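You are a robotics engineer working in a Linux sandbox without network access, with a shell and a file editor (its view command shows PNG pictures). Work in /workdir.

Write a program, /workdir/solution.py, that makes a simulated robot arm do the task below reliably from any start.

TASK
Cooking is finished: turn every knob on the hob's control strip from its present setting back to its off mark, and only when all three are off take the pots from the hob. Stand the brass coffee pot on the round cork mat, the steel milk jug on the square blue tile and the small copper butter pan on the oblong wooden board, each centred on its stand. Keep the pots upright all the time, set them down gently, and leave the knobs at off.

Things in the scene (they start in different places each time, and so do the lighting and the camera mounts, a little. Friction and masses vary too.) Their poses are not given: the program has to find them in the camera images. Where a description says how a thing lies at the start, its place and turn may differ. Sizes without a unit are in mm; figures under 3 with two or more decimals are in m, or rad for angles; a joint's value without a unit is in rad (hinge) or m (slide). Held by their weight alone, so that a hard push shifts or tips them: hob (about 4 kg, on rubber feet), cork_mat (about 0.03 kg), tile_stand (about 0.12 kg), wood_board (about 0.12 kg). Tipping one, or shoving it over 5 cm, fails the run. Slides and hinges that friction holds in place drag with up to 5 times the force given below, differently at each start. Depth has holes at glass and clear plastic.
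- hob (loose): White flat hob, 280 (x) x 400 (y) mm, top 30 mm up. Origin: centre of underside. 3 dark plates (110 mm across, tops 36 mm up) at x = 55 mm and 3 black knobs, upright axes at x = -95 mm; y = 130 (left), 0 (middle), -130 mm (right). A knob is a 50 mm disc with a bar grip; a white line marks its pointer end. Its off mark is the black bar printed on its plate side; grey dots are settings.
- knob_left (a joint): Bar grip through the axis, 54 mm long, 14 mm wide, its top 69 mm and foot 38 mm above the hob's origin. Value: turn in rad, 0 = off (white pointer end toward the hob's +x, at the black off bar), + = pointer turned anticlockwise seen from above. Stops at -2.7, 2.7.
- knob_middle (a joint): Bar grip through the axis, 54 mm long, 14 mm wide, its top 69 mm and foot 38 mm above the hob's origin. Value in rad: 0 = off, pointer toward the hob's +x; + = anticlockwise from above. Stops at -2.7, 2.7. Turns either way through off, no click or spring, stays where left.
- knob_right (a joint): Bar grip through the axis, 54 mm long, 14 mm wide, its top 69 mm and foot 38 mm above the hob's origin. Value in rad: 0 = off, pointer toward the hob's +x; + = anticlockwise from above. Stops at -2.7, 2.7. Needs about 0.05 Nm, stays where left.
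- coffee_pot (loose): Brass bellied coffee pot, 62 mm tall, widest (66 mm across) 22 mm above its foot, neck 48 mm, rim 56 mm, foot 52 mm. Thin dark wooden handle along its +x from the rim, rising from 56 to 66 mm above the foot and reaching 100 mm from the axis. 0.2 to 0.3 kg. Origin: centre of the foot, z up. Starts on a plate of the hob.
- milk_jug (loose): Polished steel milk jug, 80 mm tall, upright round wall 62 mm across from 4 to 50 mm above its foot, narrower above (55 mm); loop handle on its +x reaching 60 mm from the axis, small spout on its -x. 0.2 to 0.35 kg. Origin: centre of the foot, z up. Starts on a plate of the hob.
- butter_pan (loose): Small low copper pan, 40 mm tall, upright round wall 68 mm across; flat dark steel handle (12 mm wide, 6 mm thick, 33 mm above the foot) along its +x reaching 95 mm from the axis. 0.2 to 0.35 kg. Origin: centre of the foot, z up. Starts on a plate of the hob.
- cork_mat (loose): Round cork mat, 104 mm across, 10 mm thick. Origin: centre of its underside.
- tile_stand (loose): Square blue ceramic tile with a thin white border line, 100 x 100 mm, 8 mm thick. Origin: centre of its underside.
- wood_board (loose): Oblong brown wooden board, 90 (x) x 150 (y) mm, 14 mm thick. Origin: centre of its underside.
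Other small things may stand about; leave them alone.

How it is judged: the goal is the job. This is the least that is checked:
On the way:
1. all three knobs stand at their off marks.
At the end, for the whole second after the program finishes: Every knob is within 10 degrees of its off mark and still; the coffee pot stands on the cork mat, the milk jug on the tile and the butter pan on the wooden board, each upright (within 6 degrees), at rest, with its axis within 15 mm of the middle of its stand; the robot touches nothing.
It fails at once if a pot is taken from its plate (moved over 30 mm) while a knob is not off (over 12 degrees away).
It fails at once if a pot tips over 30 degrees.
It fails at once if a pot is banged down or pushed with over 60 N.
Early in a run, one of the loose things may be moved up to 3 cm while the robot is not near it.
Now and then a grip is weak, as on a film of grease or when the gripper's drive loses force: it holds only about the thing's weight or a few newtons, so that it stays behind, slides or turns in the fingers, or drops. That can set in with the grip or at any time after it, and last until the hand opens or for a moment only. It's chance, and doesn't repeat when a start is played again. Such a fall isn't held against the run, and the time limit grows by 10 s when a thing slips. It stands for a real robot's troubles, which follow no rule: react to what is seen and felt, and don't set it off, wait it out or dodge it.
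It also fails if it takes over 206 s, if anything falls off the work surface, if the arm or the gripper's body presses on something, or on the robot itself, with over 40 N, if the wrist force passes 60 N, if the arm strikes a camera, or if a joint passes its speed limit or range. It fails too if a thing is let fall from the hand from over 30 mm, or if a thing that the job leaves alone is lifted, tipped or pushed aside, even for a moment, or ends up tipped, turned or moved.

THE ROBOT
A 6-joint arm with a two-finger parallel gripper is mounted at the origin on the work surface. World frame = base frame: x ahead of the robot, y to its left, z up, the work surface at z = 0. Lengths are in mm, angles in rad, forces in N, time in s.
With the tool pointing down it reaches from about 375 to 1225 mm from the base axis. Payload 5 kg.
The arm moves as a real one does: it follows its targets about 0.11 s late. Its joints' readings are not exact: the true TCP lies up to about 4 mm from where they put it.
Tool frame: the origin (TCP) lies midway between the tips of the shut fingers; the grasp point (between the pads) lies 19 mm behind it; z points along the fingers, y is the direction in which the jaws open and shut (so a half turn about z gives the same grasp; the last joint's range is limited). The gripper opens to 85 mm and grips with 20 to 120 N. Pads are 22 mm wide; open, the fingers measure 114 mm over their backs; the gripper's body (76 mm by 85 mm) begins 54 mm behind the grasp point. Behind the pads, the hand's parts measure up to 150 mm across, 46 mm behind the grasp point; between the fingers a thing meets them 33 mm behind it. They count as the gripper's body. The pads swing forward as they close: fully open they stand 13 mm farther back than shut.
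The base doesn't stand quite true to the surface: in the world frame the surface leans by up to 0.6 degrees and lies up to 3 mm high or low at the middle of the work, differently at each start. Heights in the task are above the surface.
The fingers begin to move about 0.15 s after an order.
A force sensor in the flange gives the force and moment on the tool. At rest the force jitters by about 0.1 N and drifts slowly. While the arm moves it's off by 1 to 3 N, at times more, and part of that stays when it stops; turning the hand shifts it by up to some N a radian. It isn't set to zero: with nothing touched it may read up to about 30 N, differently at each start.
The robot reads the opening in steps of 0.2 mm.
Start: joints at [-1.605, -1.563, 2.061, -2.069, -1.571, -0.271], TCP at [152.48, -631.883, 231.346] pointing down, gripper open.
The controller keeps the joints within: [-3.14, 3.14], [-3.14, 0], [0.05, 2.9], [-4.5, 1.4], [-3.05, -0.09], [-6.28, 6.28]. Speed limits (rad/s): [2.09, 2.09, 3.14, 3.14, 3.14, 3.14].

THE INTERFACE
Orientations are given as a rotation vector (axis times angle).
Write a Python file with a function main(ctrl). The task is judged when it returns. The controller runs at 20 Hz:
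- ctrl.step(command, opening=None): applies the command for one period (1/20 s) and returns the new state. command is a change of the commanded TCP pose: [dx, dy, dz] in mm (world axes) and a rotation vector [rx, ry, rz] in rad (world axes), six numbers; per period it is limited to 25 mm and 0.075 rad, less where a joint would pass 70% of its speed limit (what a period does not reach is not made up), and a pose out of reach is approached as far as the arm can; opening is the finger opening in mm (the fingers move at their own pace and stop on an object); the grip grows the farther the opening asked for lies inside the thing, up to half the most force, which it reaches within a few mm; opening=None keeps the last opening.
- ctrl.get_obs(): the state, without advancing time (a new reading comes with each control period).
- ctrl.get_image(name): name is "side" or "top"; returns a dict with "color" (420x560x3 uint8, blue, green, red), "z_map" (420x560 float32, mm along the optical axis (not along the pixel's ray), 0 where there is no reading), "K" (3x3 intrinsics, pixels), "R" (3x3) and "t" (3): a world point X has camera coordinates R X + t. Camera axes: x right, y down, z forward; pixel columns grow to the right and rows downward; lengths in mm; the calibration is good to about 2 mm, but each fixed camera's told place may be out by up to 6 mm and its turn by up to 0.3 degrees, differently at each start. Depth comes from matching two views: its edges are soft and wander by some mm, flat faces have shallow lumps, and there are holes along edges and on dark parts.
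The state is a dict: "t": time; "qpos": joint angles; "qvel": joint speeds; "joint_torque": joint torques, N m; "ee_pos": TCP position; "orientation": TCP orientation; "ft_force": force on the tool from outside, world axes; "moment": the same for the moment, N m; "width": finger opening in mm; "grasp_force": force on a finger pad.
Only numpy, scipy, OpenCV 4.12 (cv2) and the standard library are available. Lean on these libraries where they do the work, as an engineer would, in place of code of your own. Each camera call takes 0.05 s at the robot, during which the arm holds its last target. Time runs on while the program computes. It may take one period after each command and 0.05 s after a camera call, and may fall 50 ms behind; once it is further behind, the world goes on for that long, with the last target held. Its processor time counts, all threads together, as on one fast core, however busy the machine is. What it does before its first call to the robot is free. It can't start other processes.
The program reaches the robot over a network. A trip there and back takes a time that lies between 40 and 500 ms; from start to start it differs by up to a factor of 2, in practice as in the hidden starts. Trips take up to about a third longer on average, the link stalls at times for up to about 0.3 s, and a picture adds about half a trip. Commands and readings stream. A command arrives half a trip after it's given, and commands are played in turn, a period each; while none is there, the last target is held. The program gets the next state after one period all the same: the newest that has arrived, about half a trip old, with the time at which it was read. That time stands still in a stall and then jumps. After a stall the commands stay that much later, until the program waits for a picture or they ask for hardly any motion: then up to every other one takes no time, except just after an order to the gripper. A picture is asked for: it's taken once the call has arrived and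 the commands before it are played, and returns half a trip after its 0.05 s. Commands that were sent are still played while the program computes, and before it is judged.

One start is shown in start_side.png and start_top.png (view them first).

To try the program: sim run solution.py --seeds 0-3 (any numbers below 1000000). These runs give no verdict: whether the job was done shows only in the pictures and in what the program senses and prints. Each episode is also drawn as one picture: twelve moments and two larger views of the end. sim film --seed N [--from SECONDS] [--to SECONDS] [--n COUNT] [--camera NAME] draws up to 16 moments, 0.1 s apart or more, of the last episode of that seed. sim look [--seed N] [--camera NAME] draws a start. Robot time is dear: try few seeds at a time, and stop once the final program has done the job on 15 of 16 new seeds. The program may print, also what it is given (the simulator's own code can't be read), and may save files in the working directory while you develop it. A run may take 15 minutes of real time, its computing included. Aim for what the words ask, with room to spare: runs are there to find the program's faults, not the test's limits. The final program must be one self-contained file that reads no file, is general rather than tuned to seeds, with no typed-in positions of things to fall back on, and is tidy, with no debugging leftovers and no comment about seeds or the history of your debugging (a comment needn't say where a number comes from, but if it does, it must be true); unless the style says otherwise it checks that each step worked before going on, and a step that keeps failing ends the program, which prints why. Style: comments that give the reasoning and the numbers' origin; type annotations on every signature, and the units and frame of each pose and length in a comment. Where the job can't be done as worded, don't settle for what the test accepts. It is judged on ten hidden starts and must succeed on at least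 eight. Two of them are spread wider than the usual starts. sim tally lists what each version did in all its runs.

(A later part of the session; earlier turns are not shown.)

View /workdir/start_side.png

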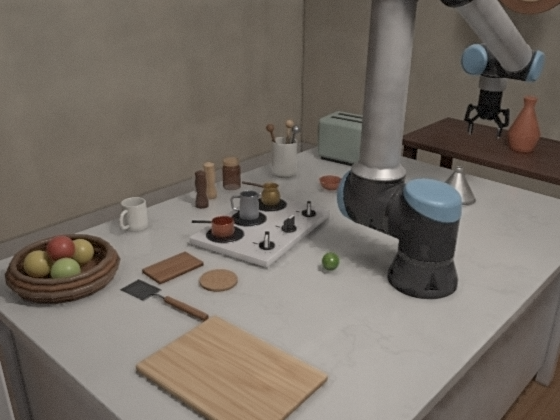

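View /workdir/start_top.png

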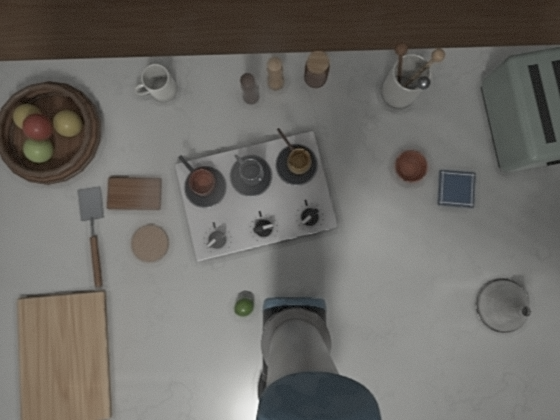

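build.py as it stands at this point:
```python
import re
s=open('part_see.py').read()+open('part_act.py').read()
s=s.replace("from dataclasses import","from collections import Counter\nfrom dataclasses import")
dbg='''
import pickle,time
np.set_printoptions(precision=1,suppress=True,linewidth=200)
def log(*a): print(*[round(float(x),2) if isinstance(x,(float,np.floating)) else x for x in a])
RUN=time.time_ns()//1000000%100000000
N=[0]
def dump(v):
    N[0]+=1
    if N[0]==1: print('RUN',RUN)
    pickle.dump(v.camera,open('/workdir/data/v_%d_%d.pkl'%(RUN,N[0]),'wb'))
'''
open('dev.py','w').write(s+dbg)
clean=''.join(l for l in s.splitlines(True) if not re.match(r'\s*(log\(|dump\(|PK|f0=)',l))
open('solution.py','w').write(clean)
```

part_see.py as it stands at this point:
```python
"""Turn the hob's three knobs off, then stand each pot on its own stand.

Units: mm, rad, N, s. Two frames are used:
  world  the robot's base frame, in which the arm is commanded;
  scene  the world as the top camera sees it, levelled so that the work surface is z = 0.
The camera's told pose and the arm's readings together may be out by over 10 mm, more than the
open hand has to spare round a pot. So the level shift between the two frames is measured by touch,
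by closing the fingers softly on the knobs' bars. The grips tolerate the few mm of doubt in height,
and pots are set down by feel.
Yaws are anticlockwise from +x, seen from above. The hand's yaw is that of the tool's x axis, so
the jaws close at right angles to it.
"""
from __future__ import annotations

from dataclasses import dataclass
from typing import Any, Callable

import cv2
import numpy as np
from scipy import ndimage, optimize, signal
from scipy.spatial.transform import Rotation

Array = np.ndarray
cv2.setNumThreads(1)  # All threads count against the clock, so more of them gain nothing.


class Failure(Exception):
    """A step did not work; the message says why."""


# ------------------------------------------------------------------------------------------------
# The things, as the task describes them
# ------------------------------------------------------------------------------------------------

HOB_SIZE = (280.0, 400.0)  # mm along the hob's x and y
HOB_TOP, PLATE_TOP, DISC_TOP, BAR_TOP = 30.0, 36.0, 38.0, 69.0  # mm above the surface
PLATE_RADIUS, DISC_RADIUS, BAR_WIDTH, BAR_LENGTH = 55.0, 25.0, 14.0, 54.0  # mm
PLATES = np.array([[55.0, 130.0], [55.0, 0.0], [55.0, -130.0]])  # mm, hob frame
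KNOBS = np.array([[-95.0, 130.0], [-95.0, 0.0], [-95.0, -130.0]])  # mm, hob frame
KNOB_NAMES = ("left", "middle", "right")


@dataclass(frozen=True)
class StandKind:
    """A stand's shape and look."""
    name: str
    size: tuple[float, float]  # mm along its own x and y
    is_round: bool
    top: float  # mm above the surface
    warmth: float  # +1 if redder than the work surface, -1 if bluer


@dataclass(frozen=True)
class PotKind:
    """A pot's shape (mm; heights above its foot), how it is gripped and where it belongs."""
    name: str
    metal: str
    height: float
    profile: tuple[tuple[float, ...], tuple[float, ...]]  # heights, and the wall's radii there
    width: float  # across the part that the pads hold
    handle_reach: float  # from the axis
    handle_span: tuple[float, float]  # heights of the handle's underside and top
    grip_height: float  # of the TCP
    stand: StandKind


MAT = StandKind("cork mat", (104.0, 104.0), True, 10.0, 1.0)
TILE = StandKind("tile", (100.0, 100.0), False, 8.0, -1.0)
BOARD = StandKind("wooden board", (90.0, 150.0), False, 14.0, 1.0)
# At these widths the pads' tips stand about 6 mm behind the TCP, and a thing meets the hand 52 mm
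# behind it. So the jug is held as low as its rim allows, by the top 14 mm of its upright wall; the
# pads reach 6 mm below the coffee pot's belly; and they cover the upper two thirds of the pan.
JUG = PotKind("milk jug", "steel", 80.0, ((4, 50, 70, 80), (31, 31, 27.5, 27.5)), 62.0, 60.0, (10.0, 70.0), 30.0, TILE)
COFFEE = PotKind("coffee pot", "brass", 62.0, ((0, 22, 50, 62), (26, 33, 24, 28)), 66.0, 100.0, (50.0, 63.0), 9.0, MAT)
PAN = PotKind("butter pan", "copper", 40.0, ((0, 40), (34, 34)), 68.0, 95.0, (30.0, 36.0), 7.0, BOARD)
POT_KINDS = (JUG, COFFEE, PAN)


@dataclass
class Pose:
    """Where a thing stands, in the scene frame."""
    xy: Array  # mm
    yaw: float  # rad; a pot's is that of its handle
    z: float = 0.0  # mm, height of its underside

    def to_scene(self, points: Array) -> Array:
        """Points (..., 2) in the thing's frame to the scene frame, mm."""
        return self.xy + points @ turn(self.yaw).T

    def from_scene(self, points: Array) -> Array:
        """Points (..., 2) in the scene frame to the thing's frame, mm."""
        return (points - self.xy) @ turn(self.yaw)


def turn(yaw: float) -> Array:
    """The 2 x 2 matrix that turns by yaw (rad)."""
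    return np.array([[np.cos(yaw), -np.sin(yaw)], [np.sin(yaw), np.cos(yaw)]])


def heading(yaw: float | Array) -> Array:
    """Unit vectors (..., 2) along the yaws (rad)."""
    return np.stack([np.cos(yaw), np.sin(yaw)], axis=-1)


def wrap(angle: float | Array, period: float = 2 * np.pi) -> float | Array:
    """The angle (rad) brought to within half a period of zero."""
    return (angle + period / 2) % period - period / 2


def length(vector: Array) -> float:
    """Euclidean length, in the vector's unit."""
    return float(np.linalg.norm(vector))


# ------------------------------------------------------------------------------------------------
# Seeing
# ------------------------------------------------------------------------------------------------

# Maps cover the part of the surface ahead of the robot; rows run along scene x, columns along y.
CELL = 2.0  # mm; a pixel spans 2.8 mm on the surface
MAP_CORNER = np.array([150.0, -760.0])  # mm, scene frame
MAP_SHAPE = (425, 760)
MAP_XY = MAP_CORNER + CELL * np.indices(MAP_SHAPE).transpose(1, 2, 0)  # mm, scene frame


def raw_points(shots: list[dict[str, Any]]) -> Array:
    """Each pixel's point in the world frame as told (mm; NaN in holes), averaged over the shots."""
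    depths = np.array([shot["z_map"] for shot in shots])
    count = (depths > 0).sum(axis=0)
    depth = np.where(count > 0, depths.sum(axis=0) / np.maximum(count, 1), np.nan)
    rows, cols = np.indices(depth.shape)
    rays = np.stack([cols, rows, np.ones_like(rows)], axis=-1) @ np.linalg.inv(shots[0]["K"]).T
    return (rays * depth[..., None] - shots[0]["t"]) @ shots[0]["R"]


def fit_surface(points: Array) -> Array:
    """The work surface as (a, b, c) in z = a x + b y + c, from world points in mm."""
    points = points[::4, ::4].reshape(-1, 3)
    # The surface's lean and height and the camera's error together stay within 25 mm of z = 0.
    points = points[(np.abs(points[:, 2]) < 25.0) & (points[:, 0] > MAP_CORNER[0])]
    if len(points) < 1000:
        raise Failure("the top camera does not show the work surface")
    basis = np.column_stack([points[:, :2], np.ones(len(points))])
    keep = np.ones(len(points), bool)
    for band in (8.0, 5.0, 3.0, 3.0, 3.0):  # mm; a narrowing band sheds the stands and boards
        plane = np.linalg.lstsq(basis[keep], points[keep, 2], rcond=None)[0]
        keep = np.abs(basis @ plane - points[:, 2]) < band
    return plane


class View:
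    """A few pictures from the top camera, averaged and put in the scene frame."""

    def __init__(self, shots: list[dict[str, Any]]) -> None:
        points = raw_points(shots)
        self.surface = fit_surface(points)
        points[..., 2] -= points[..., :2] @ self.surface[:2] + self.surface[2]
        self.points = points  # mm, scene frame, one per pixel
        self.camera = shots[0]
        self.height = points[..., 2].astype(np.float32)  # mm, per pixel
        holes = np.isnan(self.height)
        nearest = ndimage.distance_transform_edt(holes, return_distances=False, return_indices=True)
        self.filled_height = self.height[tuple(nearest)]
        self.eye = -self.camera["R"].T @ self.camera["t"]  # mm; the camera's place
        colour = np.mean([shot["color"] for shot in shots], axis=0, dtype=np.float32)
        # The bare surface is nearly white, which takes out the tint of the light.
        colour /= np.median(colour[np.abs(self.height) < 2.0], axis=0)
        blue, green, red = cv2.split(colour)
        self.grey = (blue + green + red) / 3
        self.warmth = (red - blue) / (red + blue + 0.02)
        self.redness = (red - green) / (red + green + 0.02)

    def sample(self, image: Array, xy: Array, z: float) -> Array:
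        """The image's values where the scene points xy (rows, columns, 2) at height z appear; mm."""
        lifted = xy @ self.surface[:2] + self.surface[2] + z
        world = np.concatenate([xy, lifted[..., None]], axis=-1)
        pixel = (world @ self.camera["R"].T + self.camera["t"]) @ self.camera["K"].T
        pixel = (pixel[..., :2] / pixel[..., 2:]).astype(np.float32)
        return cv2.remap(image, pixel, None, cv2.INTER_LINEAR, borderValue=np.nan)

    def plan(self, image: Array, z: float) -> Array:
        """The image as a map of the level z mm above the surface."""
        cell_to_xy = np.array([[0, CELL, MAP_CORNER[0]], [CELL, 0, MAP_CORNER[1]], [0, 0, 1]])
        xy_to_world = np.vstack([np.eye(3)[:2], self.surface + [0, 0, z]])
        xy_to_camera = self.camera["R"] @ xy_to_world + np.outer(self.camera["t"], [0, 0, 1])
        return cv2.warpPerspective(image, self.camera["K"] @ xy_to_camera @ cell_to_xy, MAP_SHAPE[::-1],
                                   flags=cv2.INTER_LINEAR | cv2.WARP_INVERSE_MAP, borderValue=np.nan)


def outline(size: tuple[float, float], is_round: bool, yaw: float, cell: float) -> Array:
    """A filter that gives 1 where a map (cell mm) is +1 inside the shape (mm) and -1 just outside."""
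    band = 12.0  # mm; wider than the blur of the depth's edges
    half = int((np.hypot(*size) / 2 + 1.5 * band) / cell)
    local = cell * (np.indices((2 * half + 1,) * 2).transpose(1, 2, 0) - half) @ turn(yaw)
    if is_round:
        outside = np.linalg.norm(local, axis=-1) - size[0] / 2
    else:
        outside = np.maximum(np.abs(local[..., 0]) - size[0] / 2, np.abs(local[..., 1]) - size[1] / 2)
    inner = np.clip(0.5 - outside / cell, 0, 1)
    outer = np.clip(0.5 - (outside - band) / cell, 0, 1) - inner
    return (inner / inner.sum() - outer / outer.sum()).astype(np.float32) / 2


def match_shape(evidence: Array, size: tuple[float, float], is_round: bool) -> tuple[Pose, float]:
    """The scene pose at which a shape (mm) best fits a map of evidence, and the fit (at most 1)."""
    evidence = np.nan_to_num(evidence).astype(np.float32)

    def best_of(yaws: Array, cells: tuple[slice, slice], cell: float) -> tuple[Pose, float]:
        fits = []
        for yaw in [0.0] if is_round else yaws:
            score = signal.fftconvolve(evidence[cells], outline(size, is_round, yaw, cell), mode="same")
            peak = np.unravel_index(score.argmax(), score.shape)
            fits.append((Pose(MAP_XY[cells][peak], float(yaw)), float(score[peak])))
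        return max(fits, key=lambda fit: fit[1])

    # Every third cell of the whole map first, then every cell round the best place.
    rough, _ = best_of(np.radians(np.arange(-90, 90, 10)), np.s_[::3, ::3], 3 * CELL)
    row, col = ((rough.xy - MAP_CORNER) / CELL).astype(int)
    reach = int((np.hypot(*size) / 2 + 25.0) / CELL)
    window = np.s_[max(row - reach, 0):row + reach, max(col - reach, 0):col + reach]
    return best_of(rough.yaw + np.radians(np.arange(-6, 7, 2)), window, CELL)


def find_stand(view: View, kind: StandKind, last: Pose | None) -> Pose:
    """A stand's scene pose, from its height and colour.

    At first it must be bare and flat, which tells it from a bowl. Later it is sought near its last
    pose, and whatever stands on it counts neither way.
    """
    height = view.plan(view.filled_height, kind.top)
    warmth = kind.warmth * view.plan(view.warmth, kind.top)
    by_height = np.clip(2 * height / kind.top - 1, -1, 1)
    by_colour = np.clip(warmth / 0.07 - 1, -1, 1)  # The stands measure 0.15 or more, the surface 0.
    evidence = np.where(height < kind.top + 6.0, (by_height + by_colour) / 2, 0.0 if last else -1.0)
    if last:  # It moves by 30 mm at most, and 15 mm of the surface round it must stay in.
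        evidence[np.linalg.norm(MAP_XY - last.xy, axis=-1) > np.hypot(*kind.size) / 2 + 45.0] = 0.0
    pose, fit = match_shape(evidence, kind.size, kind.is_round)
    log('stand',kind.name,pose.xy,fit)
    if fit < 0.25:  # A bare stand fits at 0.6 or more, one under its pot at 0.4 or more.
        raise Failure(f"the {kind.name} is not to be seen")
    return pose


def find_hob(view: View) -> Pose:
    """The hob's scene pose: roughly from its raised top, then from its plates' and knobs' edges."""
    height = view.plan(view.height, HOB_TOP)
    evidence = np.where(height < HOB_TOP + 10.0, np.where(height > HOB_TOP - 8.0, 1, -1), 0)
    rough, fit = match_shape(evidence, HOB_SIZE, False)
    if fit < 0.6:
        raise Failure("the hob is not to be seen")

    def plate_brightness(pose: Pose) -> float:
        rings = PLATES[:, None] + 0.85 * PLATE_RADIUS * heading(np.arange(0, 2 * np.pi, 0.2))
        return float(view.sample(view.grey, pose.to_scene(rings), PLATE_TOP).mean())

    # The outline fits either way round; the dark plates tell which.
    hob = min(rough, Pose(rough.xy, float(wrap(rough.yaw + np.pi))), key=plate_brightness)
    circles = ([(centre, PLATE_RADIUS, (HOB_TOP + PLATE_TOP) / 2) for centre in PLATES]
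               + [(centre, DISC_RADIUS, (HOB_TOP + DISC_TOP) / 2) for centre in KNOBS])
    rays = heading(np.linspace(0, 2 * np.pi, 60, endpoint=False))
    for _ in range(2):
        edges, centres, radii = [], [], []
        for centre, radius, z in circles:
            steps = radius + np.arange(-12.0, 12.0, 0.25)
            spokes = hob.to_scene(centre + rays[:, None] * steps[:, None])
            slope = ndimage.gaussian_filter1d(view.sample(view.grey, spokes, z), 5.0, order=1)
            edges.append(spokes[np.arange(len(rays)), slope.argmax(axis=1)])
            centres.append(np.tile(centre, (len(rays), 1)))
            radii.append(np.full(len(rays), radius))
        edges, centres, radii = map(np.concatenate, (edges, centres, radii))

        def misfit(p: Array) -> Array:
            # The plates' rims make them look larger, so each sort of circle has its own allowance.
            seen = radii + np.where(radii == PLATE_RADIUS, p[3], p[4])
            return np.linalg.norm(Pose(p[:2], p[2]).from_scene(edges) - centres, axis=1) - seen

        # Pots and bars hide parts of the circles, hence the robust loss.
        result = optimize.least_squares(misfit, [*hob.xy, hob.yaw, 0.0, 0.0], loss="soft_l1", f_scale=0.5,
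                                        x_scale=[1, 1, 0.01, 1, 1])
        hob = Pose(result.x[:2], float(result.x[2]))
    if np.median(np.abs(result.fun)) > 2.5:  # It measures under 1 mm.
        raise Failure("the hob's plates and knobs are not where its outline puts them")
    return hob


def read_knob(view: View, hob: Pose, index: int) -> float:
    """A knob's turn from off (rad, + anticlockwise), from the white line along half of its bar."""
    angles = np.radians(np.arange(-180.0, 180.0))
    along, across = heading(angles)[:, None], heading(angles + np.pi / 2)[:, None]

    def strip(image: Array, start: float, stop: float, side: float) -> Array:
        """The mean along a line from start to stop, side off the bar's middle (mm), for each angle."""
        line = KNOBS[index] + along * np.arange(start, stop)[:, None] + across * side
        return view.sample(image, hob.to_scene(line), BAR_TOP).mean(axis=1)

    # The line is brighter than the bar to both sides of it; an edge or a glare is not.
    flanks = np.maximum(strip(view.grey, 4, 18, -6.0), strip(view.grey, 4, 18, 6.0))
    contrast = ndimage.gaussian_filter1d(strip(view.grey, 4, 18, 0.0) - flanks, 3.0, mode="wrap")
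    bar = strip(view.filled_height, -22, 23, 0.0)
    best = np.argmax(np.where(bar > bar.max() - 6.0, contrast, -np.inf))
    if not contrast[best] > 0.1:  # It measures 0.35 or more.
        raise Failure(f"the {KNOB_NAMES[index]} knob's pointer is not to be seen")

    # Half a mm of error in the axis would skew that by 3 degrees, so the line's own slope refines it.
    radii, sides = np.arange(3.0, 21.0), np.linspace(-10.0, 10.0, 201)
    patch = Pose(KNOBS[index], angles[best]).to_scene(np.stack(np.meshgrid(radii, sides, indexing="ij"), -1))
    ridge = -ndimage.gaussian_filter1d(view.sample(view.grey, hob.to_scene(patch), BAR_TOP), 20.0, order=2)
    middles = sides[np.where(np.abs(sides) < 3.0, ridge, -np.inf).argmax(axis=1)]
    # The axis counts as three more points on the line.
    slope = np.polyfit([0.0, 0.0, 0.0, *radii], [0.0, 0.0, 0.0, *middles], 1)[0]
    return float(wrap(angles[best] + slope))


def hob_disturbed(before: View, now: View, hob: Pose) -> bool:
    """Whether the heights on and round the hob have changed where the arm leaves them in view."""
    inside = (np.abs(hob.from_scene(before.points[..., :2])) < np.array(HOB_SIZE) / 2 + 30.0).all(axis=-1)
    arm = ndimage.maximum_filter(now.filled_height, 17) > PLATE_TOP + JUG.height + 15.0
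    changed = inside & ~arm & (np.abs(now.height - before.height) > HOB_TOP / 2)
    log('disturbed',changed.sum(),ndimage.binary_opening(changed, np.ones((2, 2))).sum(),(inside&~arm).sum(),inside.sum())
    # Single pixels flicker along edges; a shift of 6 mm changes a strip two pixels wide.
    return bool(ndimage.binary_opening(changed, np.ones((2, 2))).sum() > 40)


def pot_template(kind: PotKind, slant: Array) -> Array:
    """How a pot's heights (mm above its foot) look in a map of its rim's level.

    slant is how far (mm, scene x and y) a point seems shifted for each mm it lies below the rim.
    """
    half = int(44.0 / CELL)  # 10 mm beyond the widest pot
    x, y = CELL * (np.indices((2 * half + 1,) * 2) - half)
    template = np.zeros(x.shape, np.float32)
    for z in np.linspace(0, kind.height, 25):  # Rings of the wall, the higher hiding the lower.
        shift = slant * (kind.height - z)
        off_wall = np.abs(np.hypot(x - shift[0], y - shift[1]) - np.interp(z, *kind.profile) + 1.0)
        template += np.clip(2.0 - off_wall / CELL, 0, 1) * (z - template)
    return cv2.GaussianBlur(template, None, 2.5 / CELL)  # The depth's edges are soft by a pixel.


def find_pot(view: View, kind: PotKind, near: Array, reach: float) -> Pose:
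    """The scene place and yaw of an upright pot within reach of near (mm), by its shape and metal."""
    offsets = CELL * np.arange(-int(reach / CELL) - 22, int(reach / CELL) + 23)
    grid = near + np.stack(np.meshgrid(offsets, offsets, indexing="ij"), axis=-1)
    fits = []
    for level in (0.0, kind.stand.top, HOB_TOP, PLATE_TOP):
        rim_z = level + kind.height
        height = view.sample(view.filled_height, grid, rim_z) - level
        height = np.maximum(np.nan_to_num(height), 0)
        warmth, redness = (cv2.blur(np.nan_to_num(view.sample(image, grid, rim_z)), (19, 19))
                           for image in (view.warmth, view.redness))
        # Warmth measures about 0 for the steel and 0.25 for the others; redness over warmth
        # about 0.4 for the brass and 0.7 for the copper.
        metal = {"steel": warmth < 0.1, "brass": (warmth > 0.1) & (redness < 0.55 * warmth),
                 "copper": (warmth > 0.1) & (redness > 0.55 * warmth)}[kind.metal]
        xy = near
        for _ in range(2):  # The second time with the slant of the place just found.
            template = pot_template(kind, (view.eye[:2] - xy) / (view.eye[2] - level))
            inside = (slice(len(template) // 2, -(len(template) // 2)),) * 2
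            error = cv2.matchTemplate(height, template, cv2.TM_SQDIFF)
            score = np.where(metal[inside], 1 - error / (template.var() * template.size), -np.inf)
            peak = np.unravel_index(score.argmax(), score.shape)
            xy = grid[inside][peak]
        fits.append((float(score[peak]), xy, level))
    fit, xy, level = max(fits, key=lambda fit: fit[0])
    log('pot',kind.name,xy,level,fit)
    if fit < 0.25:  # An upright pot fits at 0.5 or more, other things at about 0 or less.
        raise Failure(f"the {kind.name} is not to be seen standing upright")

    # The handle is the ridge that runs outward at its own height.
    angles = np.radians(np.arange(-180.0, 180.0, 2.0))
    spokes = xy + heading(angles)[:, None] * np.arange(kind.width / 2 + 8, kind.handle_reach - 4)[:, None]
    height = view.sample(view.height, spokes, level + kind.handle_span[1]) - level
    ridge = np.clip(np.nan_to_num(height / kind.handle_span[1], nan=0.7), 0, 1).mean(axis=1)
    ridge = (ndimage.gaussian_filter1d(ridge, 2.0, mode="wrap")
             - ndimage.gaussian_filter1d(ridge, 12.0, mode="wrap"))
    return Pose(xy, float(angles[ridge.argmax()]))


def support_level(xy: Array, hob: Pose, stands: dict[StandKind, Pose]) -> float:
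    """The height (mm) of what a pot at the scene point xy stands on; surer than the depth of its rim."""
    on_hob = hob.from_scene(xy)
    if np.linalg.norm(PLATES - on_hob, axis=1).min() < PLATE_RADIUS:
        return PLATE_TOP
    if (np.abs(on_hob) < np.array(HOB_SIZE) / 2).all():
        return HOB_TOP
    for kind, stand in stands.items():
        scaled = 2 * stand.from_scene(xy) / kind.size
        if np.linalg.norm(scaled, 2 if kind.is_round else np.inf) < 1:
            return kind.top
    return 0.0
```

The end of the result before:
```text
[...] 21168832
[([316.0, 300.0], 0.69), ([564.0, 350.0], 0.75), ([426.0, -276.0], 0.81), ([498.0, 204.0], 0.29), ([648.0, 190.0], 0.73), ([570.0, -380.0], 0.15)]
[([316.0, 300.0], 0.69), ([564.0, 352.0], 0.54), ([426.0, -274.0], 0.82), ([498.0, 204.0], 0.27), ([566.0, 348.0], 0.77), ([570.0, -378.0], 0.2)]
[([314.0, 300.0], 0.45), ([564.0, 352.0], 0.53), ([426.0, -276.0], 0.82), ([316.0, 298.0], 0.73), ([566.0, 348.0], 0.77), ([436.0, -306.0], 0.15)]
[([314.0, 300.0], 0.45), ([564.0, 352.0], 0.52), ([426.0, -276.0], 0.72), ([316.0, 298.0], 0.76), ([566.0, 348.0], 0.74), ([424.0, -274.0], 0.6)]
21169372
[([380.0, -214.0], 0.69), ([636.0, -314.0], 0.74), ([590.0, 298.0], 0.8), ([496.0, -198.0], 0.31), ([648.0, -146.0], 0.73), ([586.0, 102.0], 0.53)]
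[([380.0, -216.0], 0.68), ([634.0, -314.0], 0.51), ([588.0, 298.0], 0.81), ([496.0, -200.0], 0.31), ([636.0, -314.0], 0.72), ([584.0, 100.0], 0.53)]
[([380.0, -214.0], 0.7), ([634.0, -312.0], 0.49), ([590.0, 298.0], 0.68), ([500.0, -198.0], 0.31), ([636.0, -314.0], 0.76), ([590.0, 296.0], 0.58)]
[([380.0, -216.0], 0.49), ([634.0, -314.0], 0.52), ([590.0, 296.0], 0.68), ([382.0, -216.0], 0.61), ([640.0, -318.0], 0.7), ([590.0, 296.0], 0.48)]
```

```bash
cd /workdir; sed -i 's/if fit < 0.25:  # An upright pot fits at 0.5 or more, other things at about 0 or less./if fit < 0.35:  # An upright pot fits at about 0.5 to 0.8, other things at up to 0.3./' part_see.py; python3 build.py; time sim run dev.py --seeds 6-13 > r1.txt; grep -vE "^ *(stand|pot|plan|grip|  light|light) " r1.txt
```

```text
seed 6: ran (112.96 s, 2.18 s of it while the program computed)
  peaks (forces smoothed over 0.04 s; joint_speed as a share of its limit): {'wrist_N': 19.51, 'joint_speed': 0.43}
  printed:
    RUN 21509118
    LOOK 0.63 hob [562.5 104.1] 0.51 knobs [131.8 -73.1 103.1] delay 0.21
    disturbed 40 8 13598 19715
    feel 11.67 14.0 17.54 [1.2 0.8 0.3] [1.3 1.2]
    feel 21.3 54.0 58.83 [ 1.1 -1.7  1.7] [ 2.9 -0.6]
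    feel 27.67 14.0 14.43 [-0.8 -0.6  0.6] [ 2.9 -0.6]
    turned 30.57 [5.64078214544844, 13.32] [ 0.5  2.1 -4.3] 13.32 28.54
    feel 36.32 14.0 15.54 [ 1.2  2.2 -0.5] [ 3.5 -0.1]
    turned 39.0 [6.163431210522949, 13.764] [-1.7 -4.9 -2.3] 13.76 18.65
    feel 45.56 14.0 16.21 [0.6 2.2 0. ] [3.8 1. ]
    turned 49.17 [15.929698301304477, 13.764] [  5.4  -0.5 -11.8] 13.76 16.84
    LOOK 52.86 hob [562.5 104.1] 0.5 knobs [-0.5  0.   1.6] delay 0.27
      off [ 262.6 -225.3] [200.6 252.7] [-77.4 580.7]
    pick coffee pot 58.39 65.05 11.31 [-3.7 -0.6  6.1]
    lifted 59.74 62.83 65.99 [-0.2 -0.7 -3.1]
    carried 62.21 62.83 66.0 [ 0.9 -0.3 -3.5]
      touch -1.41 [-1.8  2.1  8.9]
    down 69.04 -2.12 [-3.9  4.1 18.6] 64.82 14.0
    LOOK 72.72 hob [562.6 104.1] 0.5 knobs [-0.2 -0.5  1.3] delay 0.26
      off [ 262.6 -227.3] [1.9 0.2] [-77.4 580.7]
    pick milk jug 78.28 61.27 23.14 [-2.2 -0.   5.6]
    lifted 79.63 60.61 44.93 [-0.  -0.2 -2.9]
    carried 81.92 60.61 44.94 [ 0.5 -0.2 -3.3]
      touch 1.15 [-1.  -0.5  4.3]
    down 86.67 0.75 [-2.6 -1.1 13.4] 61.49 14.97
    LOOK 89.92 hob [562.5 104.2] 0.51 knobs [ 0.  -1.   0.9] delay 0.26
      off [-2.  -0.2] [-0.1  0.2] [-79.4 580.7]
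    pick butter pan 94.88 67.27 29.3 [-2.7 -1.9  9.1]
    lifted 96.08 66.6 67.45 [ 0.6  0.6 -3.3]
    carried 99.53 66.6 67.47 [ 1.1  0.7 -2.9]
    down 107.37 -6.0 [-0.1 -0.1  0.2] 68.15 0.24
    LOOK 111.24 hob [562.6 104.1] 0.5 knobs [-0.5 -0.8  0.6] delay 0.29
      off [-2.  -0.2] [1.9 0.2] [3.9 2.2]
    Done: the knobs are off and every pot stands on its stand.
seed 7: ran (119.07 s, 2.29 s of it while the program computed)
  peaks (forces smoothed over 0.04 s; joint_speed as a share of its limit): {'wrist_N': 23.96, 'joint_speed': 0.47}
  printed:
    RUN 21509119
    LOOK 1.1 hob [585.4 -29.7] -0.09 knobs [ 68.8 -49.4  40.5] delay 0.37
    disturbed 25 0 14148 19584
    feel 13.05 14.0 17.32 [ 1.3 -1.6 -0.6] [ 1.  -1.3]
    feel 23.74 54.0 55.72 [2.  2.5 1.7] [ 1.7 -0.8]
    feel 30.68 14.0 14.43 [ 0.1 -0.1 -0. ] [ 1.7 -0.8]
    turned 32.95 [2.438547779054908, 13.32] [0.8 2.3 1.4] 13.32 30.79
    feel 38.88 14.0 16.43 [ 1.4  1.5 -0.5] [ 2.7 -0.1]
    turned 41.4 [2.9355670249749712, 13.764] [-1.1 -2.6 -1.5] 13.76 18.88
    feel 47.99 14.0 14.87 [ 2.8 -1.8 -2.2] [ 3.  -0.3]
    turned 50.69 [6.0984308988291325, 13.542] [0.9 5.5 1. ] 13.54 27.13
    LOOK 55.06 hob [585.6 -29.6] -0.09 knobs [-0.8 -1.1  1.4] delay 0.43
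      off [300.2 289.5] [ 52.2 443.5] [  40.2 -478.5]
    pick milk jug 60.99 61.27 23.54 [-3.6  0.7  6.4]
    lifted 62.5 60.16 65.16 [-0.   0.3 -4.1]
    carried 65.42 60.16 65.18 [-0.1  0.2 -3.7]
      touch 0.19 [0.1 1.4 5.4]
    down 71.6 -0.62 [-1.8  3.7 21.9] 61.72 10.79
    LOOK 75.6 hob [585.4 -29.6] -0.09 knobs [-0.3 -0.9  1.5] delay 0.43
      off [4.  0.2] [ 52.2 443.5] [  42.2 -478.5]
    pick coffee pot 81.74 65.05 10.71 [-3.   0.1  6.5]
    lifted 83.22 62.83 66.0 [-0.7 -0.4 -3.3]
    carried 86.13 62.83 66.0 [-0.7  0.1 -3.2]
      touch -0.07 [-0.8  1.4  5.3]
    down 93.0 -0.75 [-2.7  2.8 14.8] 64.82 13.46
    LOOK 97.4 hob [585.5 -29.6] -0.09 knobs [-0.6 -0.5  1.6] delay 0.43
      off [2.  0.2] [ 3.7 -1.8] [  40.2 -478.5]
    pick butter pan 102.78 67.27 29.63 [-4.1  0.7  7.8]
    lifted 104.09 66.6 67.4 [-0.1  0.2 -3.1]
    carried 106.99 66.6 67.41 [-0.1 -0.6 -3.7]
      touch 0.42 [-0.3 -0.4  4. ]
    down 112.95 -0.25 [-2.  -0.7 14.1] 67.71 7.99
    LOOK 117.36 hob [585.4 -29.7] -0.09 knobs [-0.5 -0.5  1.7] delay 0.42
      off [ 2.  -3.8] [ 3.7 -1.8] [-2.2 -2.2]
    Done: the knobs are off and every pot stands on its stand.
seed 8: ran (113.58 s, 2.32 s of it while the program computed)
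  peaks (forces smoothed over 0.04 s; joint_speed as a share of its limit): {'wrist_N': 26.77, 'joint_speed': 0.42}
  printed:
    RUN 21509143
    LOOK 0.82 hob [598.7 -27.2] -0.07 knobs [121.2 -96.5  79.6] delay 0.27
    disturbed 15 0 14986 19401
    feel 12.47 14.0 14.43 [0.1 0.  0.1] [0. 0.]
    feel 23.02 54.0 54.39 [-0.3 -0.  -0.2] [0. 0.]
    feel 29.57 14.0 14.21 [ 0.   0.1 -0. ] [0. 0.]
    turned 32.27 [6.716842503032069, 13.32] [-1.2 -5.5 -0.6] 13.32 28.8
    feel 38.62 14.0 14.43 [ 1.4 -0.3  0. ] [ 0.2 -0. ]
    turned 41.64 [7.129685607692733, 13.32] [4.2 2.3 3.1] 13.32 29.4
    feel 48.73 14.0 15.32 [ 1.1  0.8 -0.4] [0.8 0.3]
    turned 52.12 [10.401711086259734, 13.764] [-3.5  1.   6.2] 13.76 17.95
    LOOK 56.18 hob [598.8 -27.3] -0.07 knobs [ 0.6 -0.1  2.6] delay 0.33
      off [ 45.6 146.7] [  19.6 -165.3] [317.6 340.7]
    pick milk jug 62.26 61.27 22.66 [-3.1  1.9  5.6]
    lifted 63.74 60.16 65.11 [-0.5 -0.4 -3.3]
    carried 65.32 60.16 65.11 [ 0.  -0.1 -3.1]
      touch -0.16 [-1.2  0.5  4.7]
    down 71.31 -0.75 [-2.8  1.6 13.2] 61.49 11.02
    LOOK 75.24 hob [598.9 -27.3] -0.07 knobs [0.9 0.7 2.9] delay 0.29
      off [4.2 0.3] [  19.6 -165.3] [319.6 342.7]
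    pick coffee pot 81.1 65.05 11.24 [-3.   0.7  7.7]
    lifted 82.51 62.83 65.85 [ 0.9 -0.6 -3.1]
    carried 84.01 62.83 65.85 [ 0.2 -0.2 -2.5]
      touch 0.1 [-2.  -0.5  5.1]
    down 90.35 -0.62 [-5.1 -1.1 15.7] 64.82 13.94
    LOOK 94.58 hob [599.  -27.3] -0.07 knobs [0.8 0.4 2.3] delay 0.34
      off [2.2 0.3] [-2.2 -2.2] [317.6 340.7]
    pick butter pan 100.17 67.27 28.69 [-3.2  3.1  8.1]
    lifted 101.43 66.6 67.37 [ 0.2  0.6 -3.5]
    carried 104.29 66.16 73.04 [ 0.9  0.3 -3.1]
      touch 3.79 [-0.4  0.8  6. ]
    down 108.58 3.25 [-1.4  2.6 15.8] 67.71 7.02
    LOOK 111.92 hob [598.9 -27.3] -0.07 knobs [0.7 0.3 2.4] delay 0.28
      off [2.2 2.3] [-0.2 -2.2] [0.  0.2]
    Done: the knobs are off and every pot stands on its stand.
seed 9: ran (121.58 s, 2.84 s of it while the program computed)
  peaks (forces smoothed over 0.04 s; joint_speed as a share of its limit): {'wrist_N': 24.83, 'joint_speed': 0.47}
  printed:
    RUN 21509123
    LOOK 0.84 hob [598.7 -17.9] -0.19 knobs [106.4 -48.9 118.7] delay 0.28
    disturbed 27 0 13548 18928
    feel 10.15 14.0 28.42 [-2.3 -0.6  1.3] [-6.9 -2.2]
    feel 19.18 54.0 58.83 [-1.  -4.4  2.7] [-6.1 -4.5]
    feel 25.66 14.0 14.43 [ 0.1 -0.2 -0.2] [-6.1 -4.5]
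    turned 28.9 [8.945343027842553, 13.32] [ 2.2 -3.9 -2.5] 13.32 28.33
    feel 34.54 14.0 14.65 [ 2.3  1.5 -1. ] [-5.8 -4.3]
    turned 36.83 [3.0292818111207667, 13.32] [-1.8 -0.4  0. ] 13.32 28.8
    feel 43.38 14.0 14.43 [ 2.   0.5 -1.3] [-5.6 -4.3]
    turned 46.39 [5.1913107031344605, 13.32] [0.6 2.5 3. ] 13.32 28.9
    LOOK 50.44 hob [598.9 -17.8] -0.19 knobs [-1.2  0.9  0.4] delay 0.29
      off [196.8  95.8] [ 222.8 -502.2] [ 112.8 -296.2]
    pick milk jug 56.48 61.27 22.24 [-2.9 -0.   5.9]
    lifted 57.81 59.94 65.2 [-0.4 -0.3 -3.3]
    carried 59.71 59.94 65.21 [-0.4 -0.3 -3.2]
      touch -0.41 [-0.2  1.2  7.5]
    down 65.7 -1.12 [-2.1  3.5 20.3] 61.49 11.59
    LOOK 69.33 hob [598.9 -17.8] -0.19 knobs [-1.7  0.5  0. ] delay 0.29
      off [ 2.1 -2. ] [ 222.8 -504.2] [ 112.8 -294.2]
    pick butter pan 75.18 67.27 28.54 [-3.7  1.1  8.4]
    lifted 76.55 66.6 67.37 [-0.1  0.  -3.4]
    carried 78.78 66.6 67.38 [-0.4 -0.4 -2.7]
      touch 0.08 [-1. -1.  5.]
    down 84.46 -0.5 [-2.4 -1.3 13.5] 67.71 8.86
    LOOK 88.24 hob [598.9 -17.8] -0.19 knobs [-1.4  1.1  0.4] delay 0.31
      off [2.1 0. ] [ 224.8 -502.2] [-2.1 -2.2]
    pick coffee pot 93.78 65.05 11.2 [-3.4  0.1  6.8]
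    lifted 95.12 62.83 65.76 [ 0.2 -0.6 -2.7]
    carried 95.53 41.07 0.0 [ 0.2 -1.1  0.3]
    The coffee pot slipped out on the way; it will be looked for.
    LOOK 99.98 hob [599.  -17.8] -0.19 knobs [-1.1  0.8  0.1] delay 0.31
      off [2.1 0. ] [ 213.2 -498.7] [-2.1 -2.2]
    pick coffee pot 105.6 65.05 11.23 [-3.8  1.8  8.1]
    lifted 106.96 62.83 65.76 [-0.4 -0.1 -2.8]
    carried 110.22 62.83 65.78 [ 0.1 -0.4 -2. ]
      touch 0.34 [-0.9 -1.2  5.4]
    down 116.61 -0.37 [-3.7 -3.  15.7] 64.82 14.0
    LOOK 119.89 hob [598.9 -17.8] -0.19 knobs [-1.3  0.9  0.9] delay 0.28
      off [2.1 0. ] [ 1.7 -4.2] [-2.1 -2.2]
    Done: the knobs are off and every pot stands on its stand.
seed 10: ran (114.68 s, 2.16 s of it while the program computed)
  peaks (forces smoothed over 0.04 s; joint_speed as a share of its limit): {'wrist_N': 29.83, 'joint_speed': 0.42}
  printed:
    RUN 21674422
    LOOK 0.79 hob [579.3  35.7] 0.07 knobs [  88.1 -120.8  103.1] delay 0.26
    disturbed 12 0 14260 19131
    feel 13.25 14.0 14.21 [ 2.1  1.2 -0.3] [0.1 0. ]
    feel 22.33 54.0 58.16 [-1.  -1.6  1. ] [ 0.7 -2. ]
    feel 29.4 14.0 14.21 [ 1.5  0.7 -0.1] [ 0.8 -1.9]
    turned 32.57 [5.205990008703141, 13.32] [-1.3 -3.2 -2.7] 13.32 30.73
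    feel 39.43 14.0 14.43 [ 2.2 -0.7 -2. ] [ 1. -2.]
    turned 42.74 [7.090775538602112, 13.32] [ 2.4  2.3 -0.8] 13.32 30.45
    feel 48.99 14.0 14.65 [ 2.   0.3 -1.3] [ 1.3 -2. ]
    turned 51.98 [12.340211837194161, 13.32] [-4.9  6.4  3.9] 13.32 30.64
    LOOK 55.88 hob [579.2  35.8] 0.07 knobs [-1.2 -0.5  0.9] delay 0.31
      off [ 134.2 -278.2] [  42.2 -282.2] [150.2 223.8]
    pick milk jug 61.33 61.27 23.35 [-3.6  1.8  7.3]
    lifted 62.7 60.16 65.11 [ 0.3  0.  -3. ]
    carried 64.85 60.16 65.11 [ 0.2  0.2 -3. ]
      touch -1.39 [-0.9 -0.7  7.4]
    down 71.38 -2.12 [-2.2 -1.6 15. ] 61.72 10.48
    LOOK 74.92 hob [579.2  35.9] 0.07 knobs [-1.7 -0.4  0.7] delay 0.29
      off [-0.1  1.6] [  44.2 -282.2] [148.2 223.8]
    pick coffee pot 80.3 65.05 11.45 [-3.7  1.4  7.4]
    lifted 81.72 62.83 65.82 [ 0.1  0.1 -2.6]
    carried 83.85 62.83 65.82 [-0.1 -0.4 -2.4]
      touch -1.05 [-1.5 -0.3  4.9]
    down 90.6 -1.62 [-4.6 -1.  13.8] 64.82 13.57
    LOOK 94.52 hob [579.3  35.9] 0.07 knobs [-2.1 -0.8  1.2] delay 0.32
      off [1.9 1.6] [-0.2 -4.1] [146.2 223.8]
    pick butter pan 100.14 67.27 29.96 [-3.   3.2  8.6]
    lifted 101.37 66.6 67.31 [ 0.7 -0.7 -2.4]
    carried 103.48 66.6 67.32 [ 0.8 -0.1 -2.4]
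      touch 0.39 [-0.4  0.5  4.3]
    down 109.19 -0.12 [-2.2  2.  14.8] 67.71 7.25
    LOOK 113.05 hob [579.3  35.8] 0.07 knobs [-0.8 -0.8  1.2] delay 0.34
      off [1.9 1.6] [-0.2 -4.1] [4.1 2.2]
    Done: the knobs are off and every pot stands on its stand.
seed 11: ran (107.71 s, 1.97 s of it while the program computed)
  peaks (forces smoothed over 0.04 s; joint_speed as a share of its limit): {'wrist_N': 28.1, 'joint_speed': 0.49}
  printed:
    RUN 21676788
    LOOK 0.8 hob [549.8 -89.7] -0.08 knobs [ 54.2 -47.8  48. ] delay 0.27
    disturbed 41 14 15070 19087
    feel 9.74 14.0 25.31 [ 1.3 -0.8 -0.8] [ 3.9 -4.1]
    feel 20.09 54.0 59.5 [1.2 1.4 1.7] [ 5.9 -2.2]
    feel 26.84 14.0 14.21 [ 0.3 -0.4  0.3] [ 5.9 -2.2]
    turned 29.04 [2.4282579467266294, 13.32] [-0.4 -1.8 -0.1] 13.32 27.37
    feel 34.58 14.0 15.76 [ 1.   1.  -0.2] [ 6.6 -1.7]
    turned 36.89 [3.293190492998521, 13.764] [-0.6 -4.5 -2.3] 13.76 16.63
    feel 42.59 14.0 15.76 [ 1.9 -1.8 -1. ] [ 7.3 -2.2]
    turned 44.92 [5.983309963178098, 13.764] [-0.3  5.2  1.3] 13.76 17.14
    LOOK 49.14 hob [550.  -89.8] -0.08 knobs [0.9 1.1 2.1] delay 0.32
      off [104.7 513.9] [  74.7 -446.1] [234.7 167.9]
    pick butter pan 55.46 67.27 28.39 [-3.   3.3  7.6]
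    lifted 56.73 65.93 72.83 [ 0.2 -0.  -2.7]
    carried 59.08 65.93 72.84 [ 0.  -0.6 -3. ]
      touch 4.99 [-0.9  1.7  7.2]
    down 63.02 4.0 [-1.1  2.9 17.6] 67.71 8.63
    LOOK 66.53 hob [549.9 -89.8] -0.08 knobs [0.4 0.8 2. ] delay 0.31
      off [104.7 513.9] [  72.7 -446.1] [4.2 0.2]
    pick milk jug 72.03 61.27 22.11 [-2.6  1.3  8. ]
    lifted 73.54 59.94 65.2 [ 0.7 -0.4 -3.4]
    carried 76.68 59.94 65.22 [ 0.8 -0.1 -3.1]
      touch -0.7 [-1.   1.   4.9]
    down 82.95 -1.25 [-1.8  2.1 12.5] 61.49 11.19
    LOOK 86.48 hob [549.9 -89.8] -0.08 knobs [0.1 0.6 2.2] delay 0.3
      off [-0.1  2.5] [  72.7 -446.1] [4.2 0.2]
    pick coffee pot 91.78 65.05 11.15 [-2.6  2.5  8.5]
    lifted 93.13 62.83 65.86 [ 0.5 -0.  -2.6]
    carried 95.83 62.83 65.86 [ 0.8 -0.5 -2.6]
      touch 0.31 [-1.6 -0.5  4.8]
    down 102.08 -0.25 [-4.5 -1.6 14.3] 64.82 13.99
    LOOK 106.0 hob [550.  -89.7] -0.08 knobs [0.4 0.7 2.4] delay 0.36
      off [ 1.9 -1.5] [-0.3 -0.3] [4.2 0.2]
    Done: the knobs are off and every pot stands on its stand.
seed 12: ran (108.59 s, 2.27 s of it while the program computed)
  peaks (forces smoothed over 0.04 s; joint_speed as a share of its limit): {'wrist_N': 25.95, 'joint_speed': 0.44}
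  printed:
    RUN 21680160
    LOOK 0.83 hob [531.6 103.8] 0.02 knobs [  73.9 -109.1  102.3] delay 0.28
    disturbed 46 6 14736 19813
    feel 12.12 14.0 15.76 [-1.4 -0.5  0.9] [-0.9 -0.2]
    feel 19.84 54.0 65.71 [-1.  -2.9  2.4] [ 0.5 -5.9]
    feel 26.32 14.0 14.21 [-0.1 -0.1  0.1] [ 0.5 -5.9]
    turned 29.38 [7.530185016947818, 13.32] [ 1.  -3.  -4.1] 13.32 29.83
    feel 36.02 14.0 14.43 [ 1.5 -0.4 -0.7] [ 0.7 -6. ]
    turned 39.19 [7.803981577045022, 13.32] [ 4.2  1.7 -2.8] 13.32 30.86
    feel 45.28 14.0 14.43 [-1.6  0.3  1.4] [ 0.5 -5.9]
    turned 47.97 [11.514398828239484, 13.32] [-5.4  7.   4.1] 13.32 29.52
    LOOK 51.73 hob [531.6 103.6] 0.02 knobs [-2.6 -2.6 -0.7] delay 0.32
      off [ -13.4 -175.4] [ 152.6 -465.4] [ 14.6 338.6]
    pick milk jug 57.07 61.27 22.56 [-2.9  3.5  9.6]
    lifted 58.49 59.94 65.21 [ 0.2  0.6 -3.6]
    carried 60.04 59.94 65.22 [ 0.4 -0.3 -3.7]
      touch 2.8 [-0.4 -0.1  4.9]
    down 64.74 2.25 [-2.4 -0.6 11.9] 61.49 12.42
    LOOK 68.51 hob [531.6 103.7] 0.02 knobs [-3.  -3.1 -0.7] delay 0.29
      off [-0.3 -4.4] [ 152.6 -465.4] [ 14.6 338.6]
    pick coffee pot 74.22 65.05 11.32 [-2.2  2.2  7.9]
    lifted 75.65 62.83 65.98 [-0.2  0.4 -4.1]
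    carried 78.91 62.83 65.99 [ 0.5  0.5 -3.4]
      touch -0.92 [-1.9 -1.4  5.6]
    down 85.56 -1.5 [-5.1 -3.1 16.6] 64.82 13.86
    LOOK 89.02 hob [531.6 103.8] 0.02 knobs [-3.8 -3.2 -1.1] delay 0.31
      off [-0.3 -6.4] [-2.1 -4.2] [ 14.6 338.6]
    pick butter pan 94.12 67.27 28.9 [-4.4  3.3 10.2]
    lifted 95.33 66.6 67.38 [ 0.2  0.3 -3.8]
    carried 97.58 66.6 67.4 [-0.2  0.5 -4.1]
      touch 1.16 [-0.8  0.2  4.1]
    down 102.92 0.62 [-2.7  1.8 14.5] 67.71 8.48
    LOOK 106.94 hob [531.6 103.8] 0.02 knobs [-3.7 -3.1 -1.3] delay 0.31
      off [-0.3 -6.4] [-2.1 -4.2] [-2.2  0.3]
    Done: the knobs are off and every pot stands on its stand.
seed 13: ran (109.87 s, 2.42 s of it while the program computed)
  peaks (forces smoothed over 0.04 s; joint_speed as a share of its limit): {'wrist_N': 30.67, 'joint_speed': 0.48}
  printed:
    RUN 21727159
    LOOK 0.79 hob [576.3 -92. ] -0.33 knobs [ 49.4 -45.1  97. ] delay 0.26
    disturbed 37 0 14962 19321
    feel 11.62 14.0 19.31 [-2.   0.6  1.5] [-2.6  0.5]
    feel 19.94 54.0 65.49 [-1.6 -2.2  2.2] [-3.8 -5.1]
    feel 27.04 14.0 13.99 [-2.4  0.4  3.2] [-3.8 -5.1]
    turned 30.03 [6.40722481835019, 13.32] [-2.1 -2.7 -3. ] 13.32 27.95
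    feel 35.67 14.0 14.65 [ 1.6  1.  -0.4] [-3.5 -4.9]
    turned 37.99 [2.446910670809118, 13.32] [ 0.3 -1.7 -0.7] 13.32 28.06
    feel 43.79 14.0 14.43 [-0.7  0.6  1.1] [-3.5 -4.9]
    turned 46.0 [6.860650598556017, 13.32] [-1.4  5.7  1.2] 13.32 27.87
    LOOK 50.24 hob [576.5 -92.1] -0.33 knobs [-0.6  0.2  1.9] delay 0.32
      off [ 144.3 -417.8] [226.3 280.2] [ 186.3 -615.8]
    pick milk jug 55.89 61.27 21.67 [-3.6 -1.6  5.6]
    lifted 57.25 59.94 64.95 [ 0.1 -0.7 -2.6]
    carried 60.08 59.94 64.96 [-0.  -0.3 -2.7]
      touch 0.18 [-0.6 -0.7  4.3]
    down 65.78 -0.37 [-2.6 -1.3 13.2] 61.49 11.67
    LOOK 69.47 hob [576.5 -92.1] -0.33 knobs [-0.3  0.9  1.3] delay 0.33
      off [-0.1  1.7] [226.3 278.2] [ 188.3 -615.8]
    pick coffee pot 75.22 65.05 11.09 [-2.   4.3  7.7]
    lifted 76.71 62.6 65.85 [ 0.3  0.3 -2.8]
    carried 79.16 62.6 65.85 [ 0.3  0.3 -2.3]
      touch 0.74 [-0.4  1.8  6.8]
    down 85.36 0.13 [-1.9  4.9 18.5] 64.82 14.53
    LOOK 88.77 hob [576.5 -92. ] -0.33 knobs [-0.2  0.5  1.3] delay 0.29
      off [-0.1 -0.3] [2.1 0.2] [ 188.3 -615.8]
    pick butter pan 93.94 67.27 27.86 [-3.5  4.8  9.9]
    lifted 95.33 66.38 67.33 [-0.1 -0.1 -3.2]
    carried 99.05 66.38 67.28 [ 0.   0.2 -2.1]
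      touch 0.0 [-0.9 -1.   5. ]
    down 104.78 -0.63 [-3.3 -2.5 17.8] 67.71 6.98
    LOOK 108.21 hob [576.5 -92. ] -0.33 knobs [-0.4  0.6  1.2] delay 0.31
      off [-0.1  1.7] [2.1 0.2] [-4.2 -2.1]
    Done: the knobs are off and every pot stands on its stand.
seed 6 drawn, picture: /workdir/pics/film_27_6.png
seed 7 drawn, picture: /workdir/pics/film_27_7.png
seed 8 drawn, picture: /workdir/pics/film_27_8.png
seed 9 drawn, picture: /workdir/pics/film_27_9.png
seed 10 drawn, picture: /workdir/pics/film_27_10.png
seed 11 drawn, picture: /workdir/pics/film_27_11.png
seed 12 drawn, picture: /workdir/pics/film_27_12.png
seed 13 drawn, picture: /workdir/pics/film_27_13.png
8 run

real	6m57.747s
user	0m0.031s
sys	0m0.008s
```

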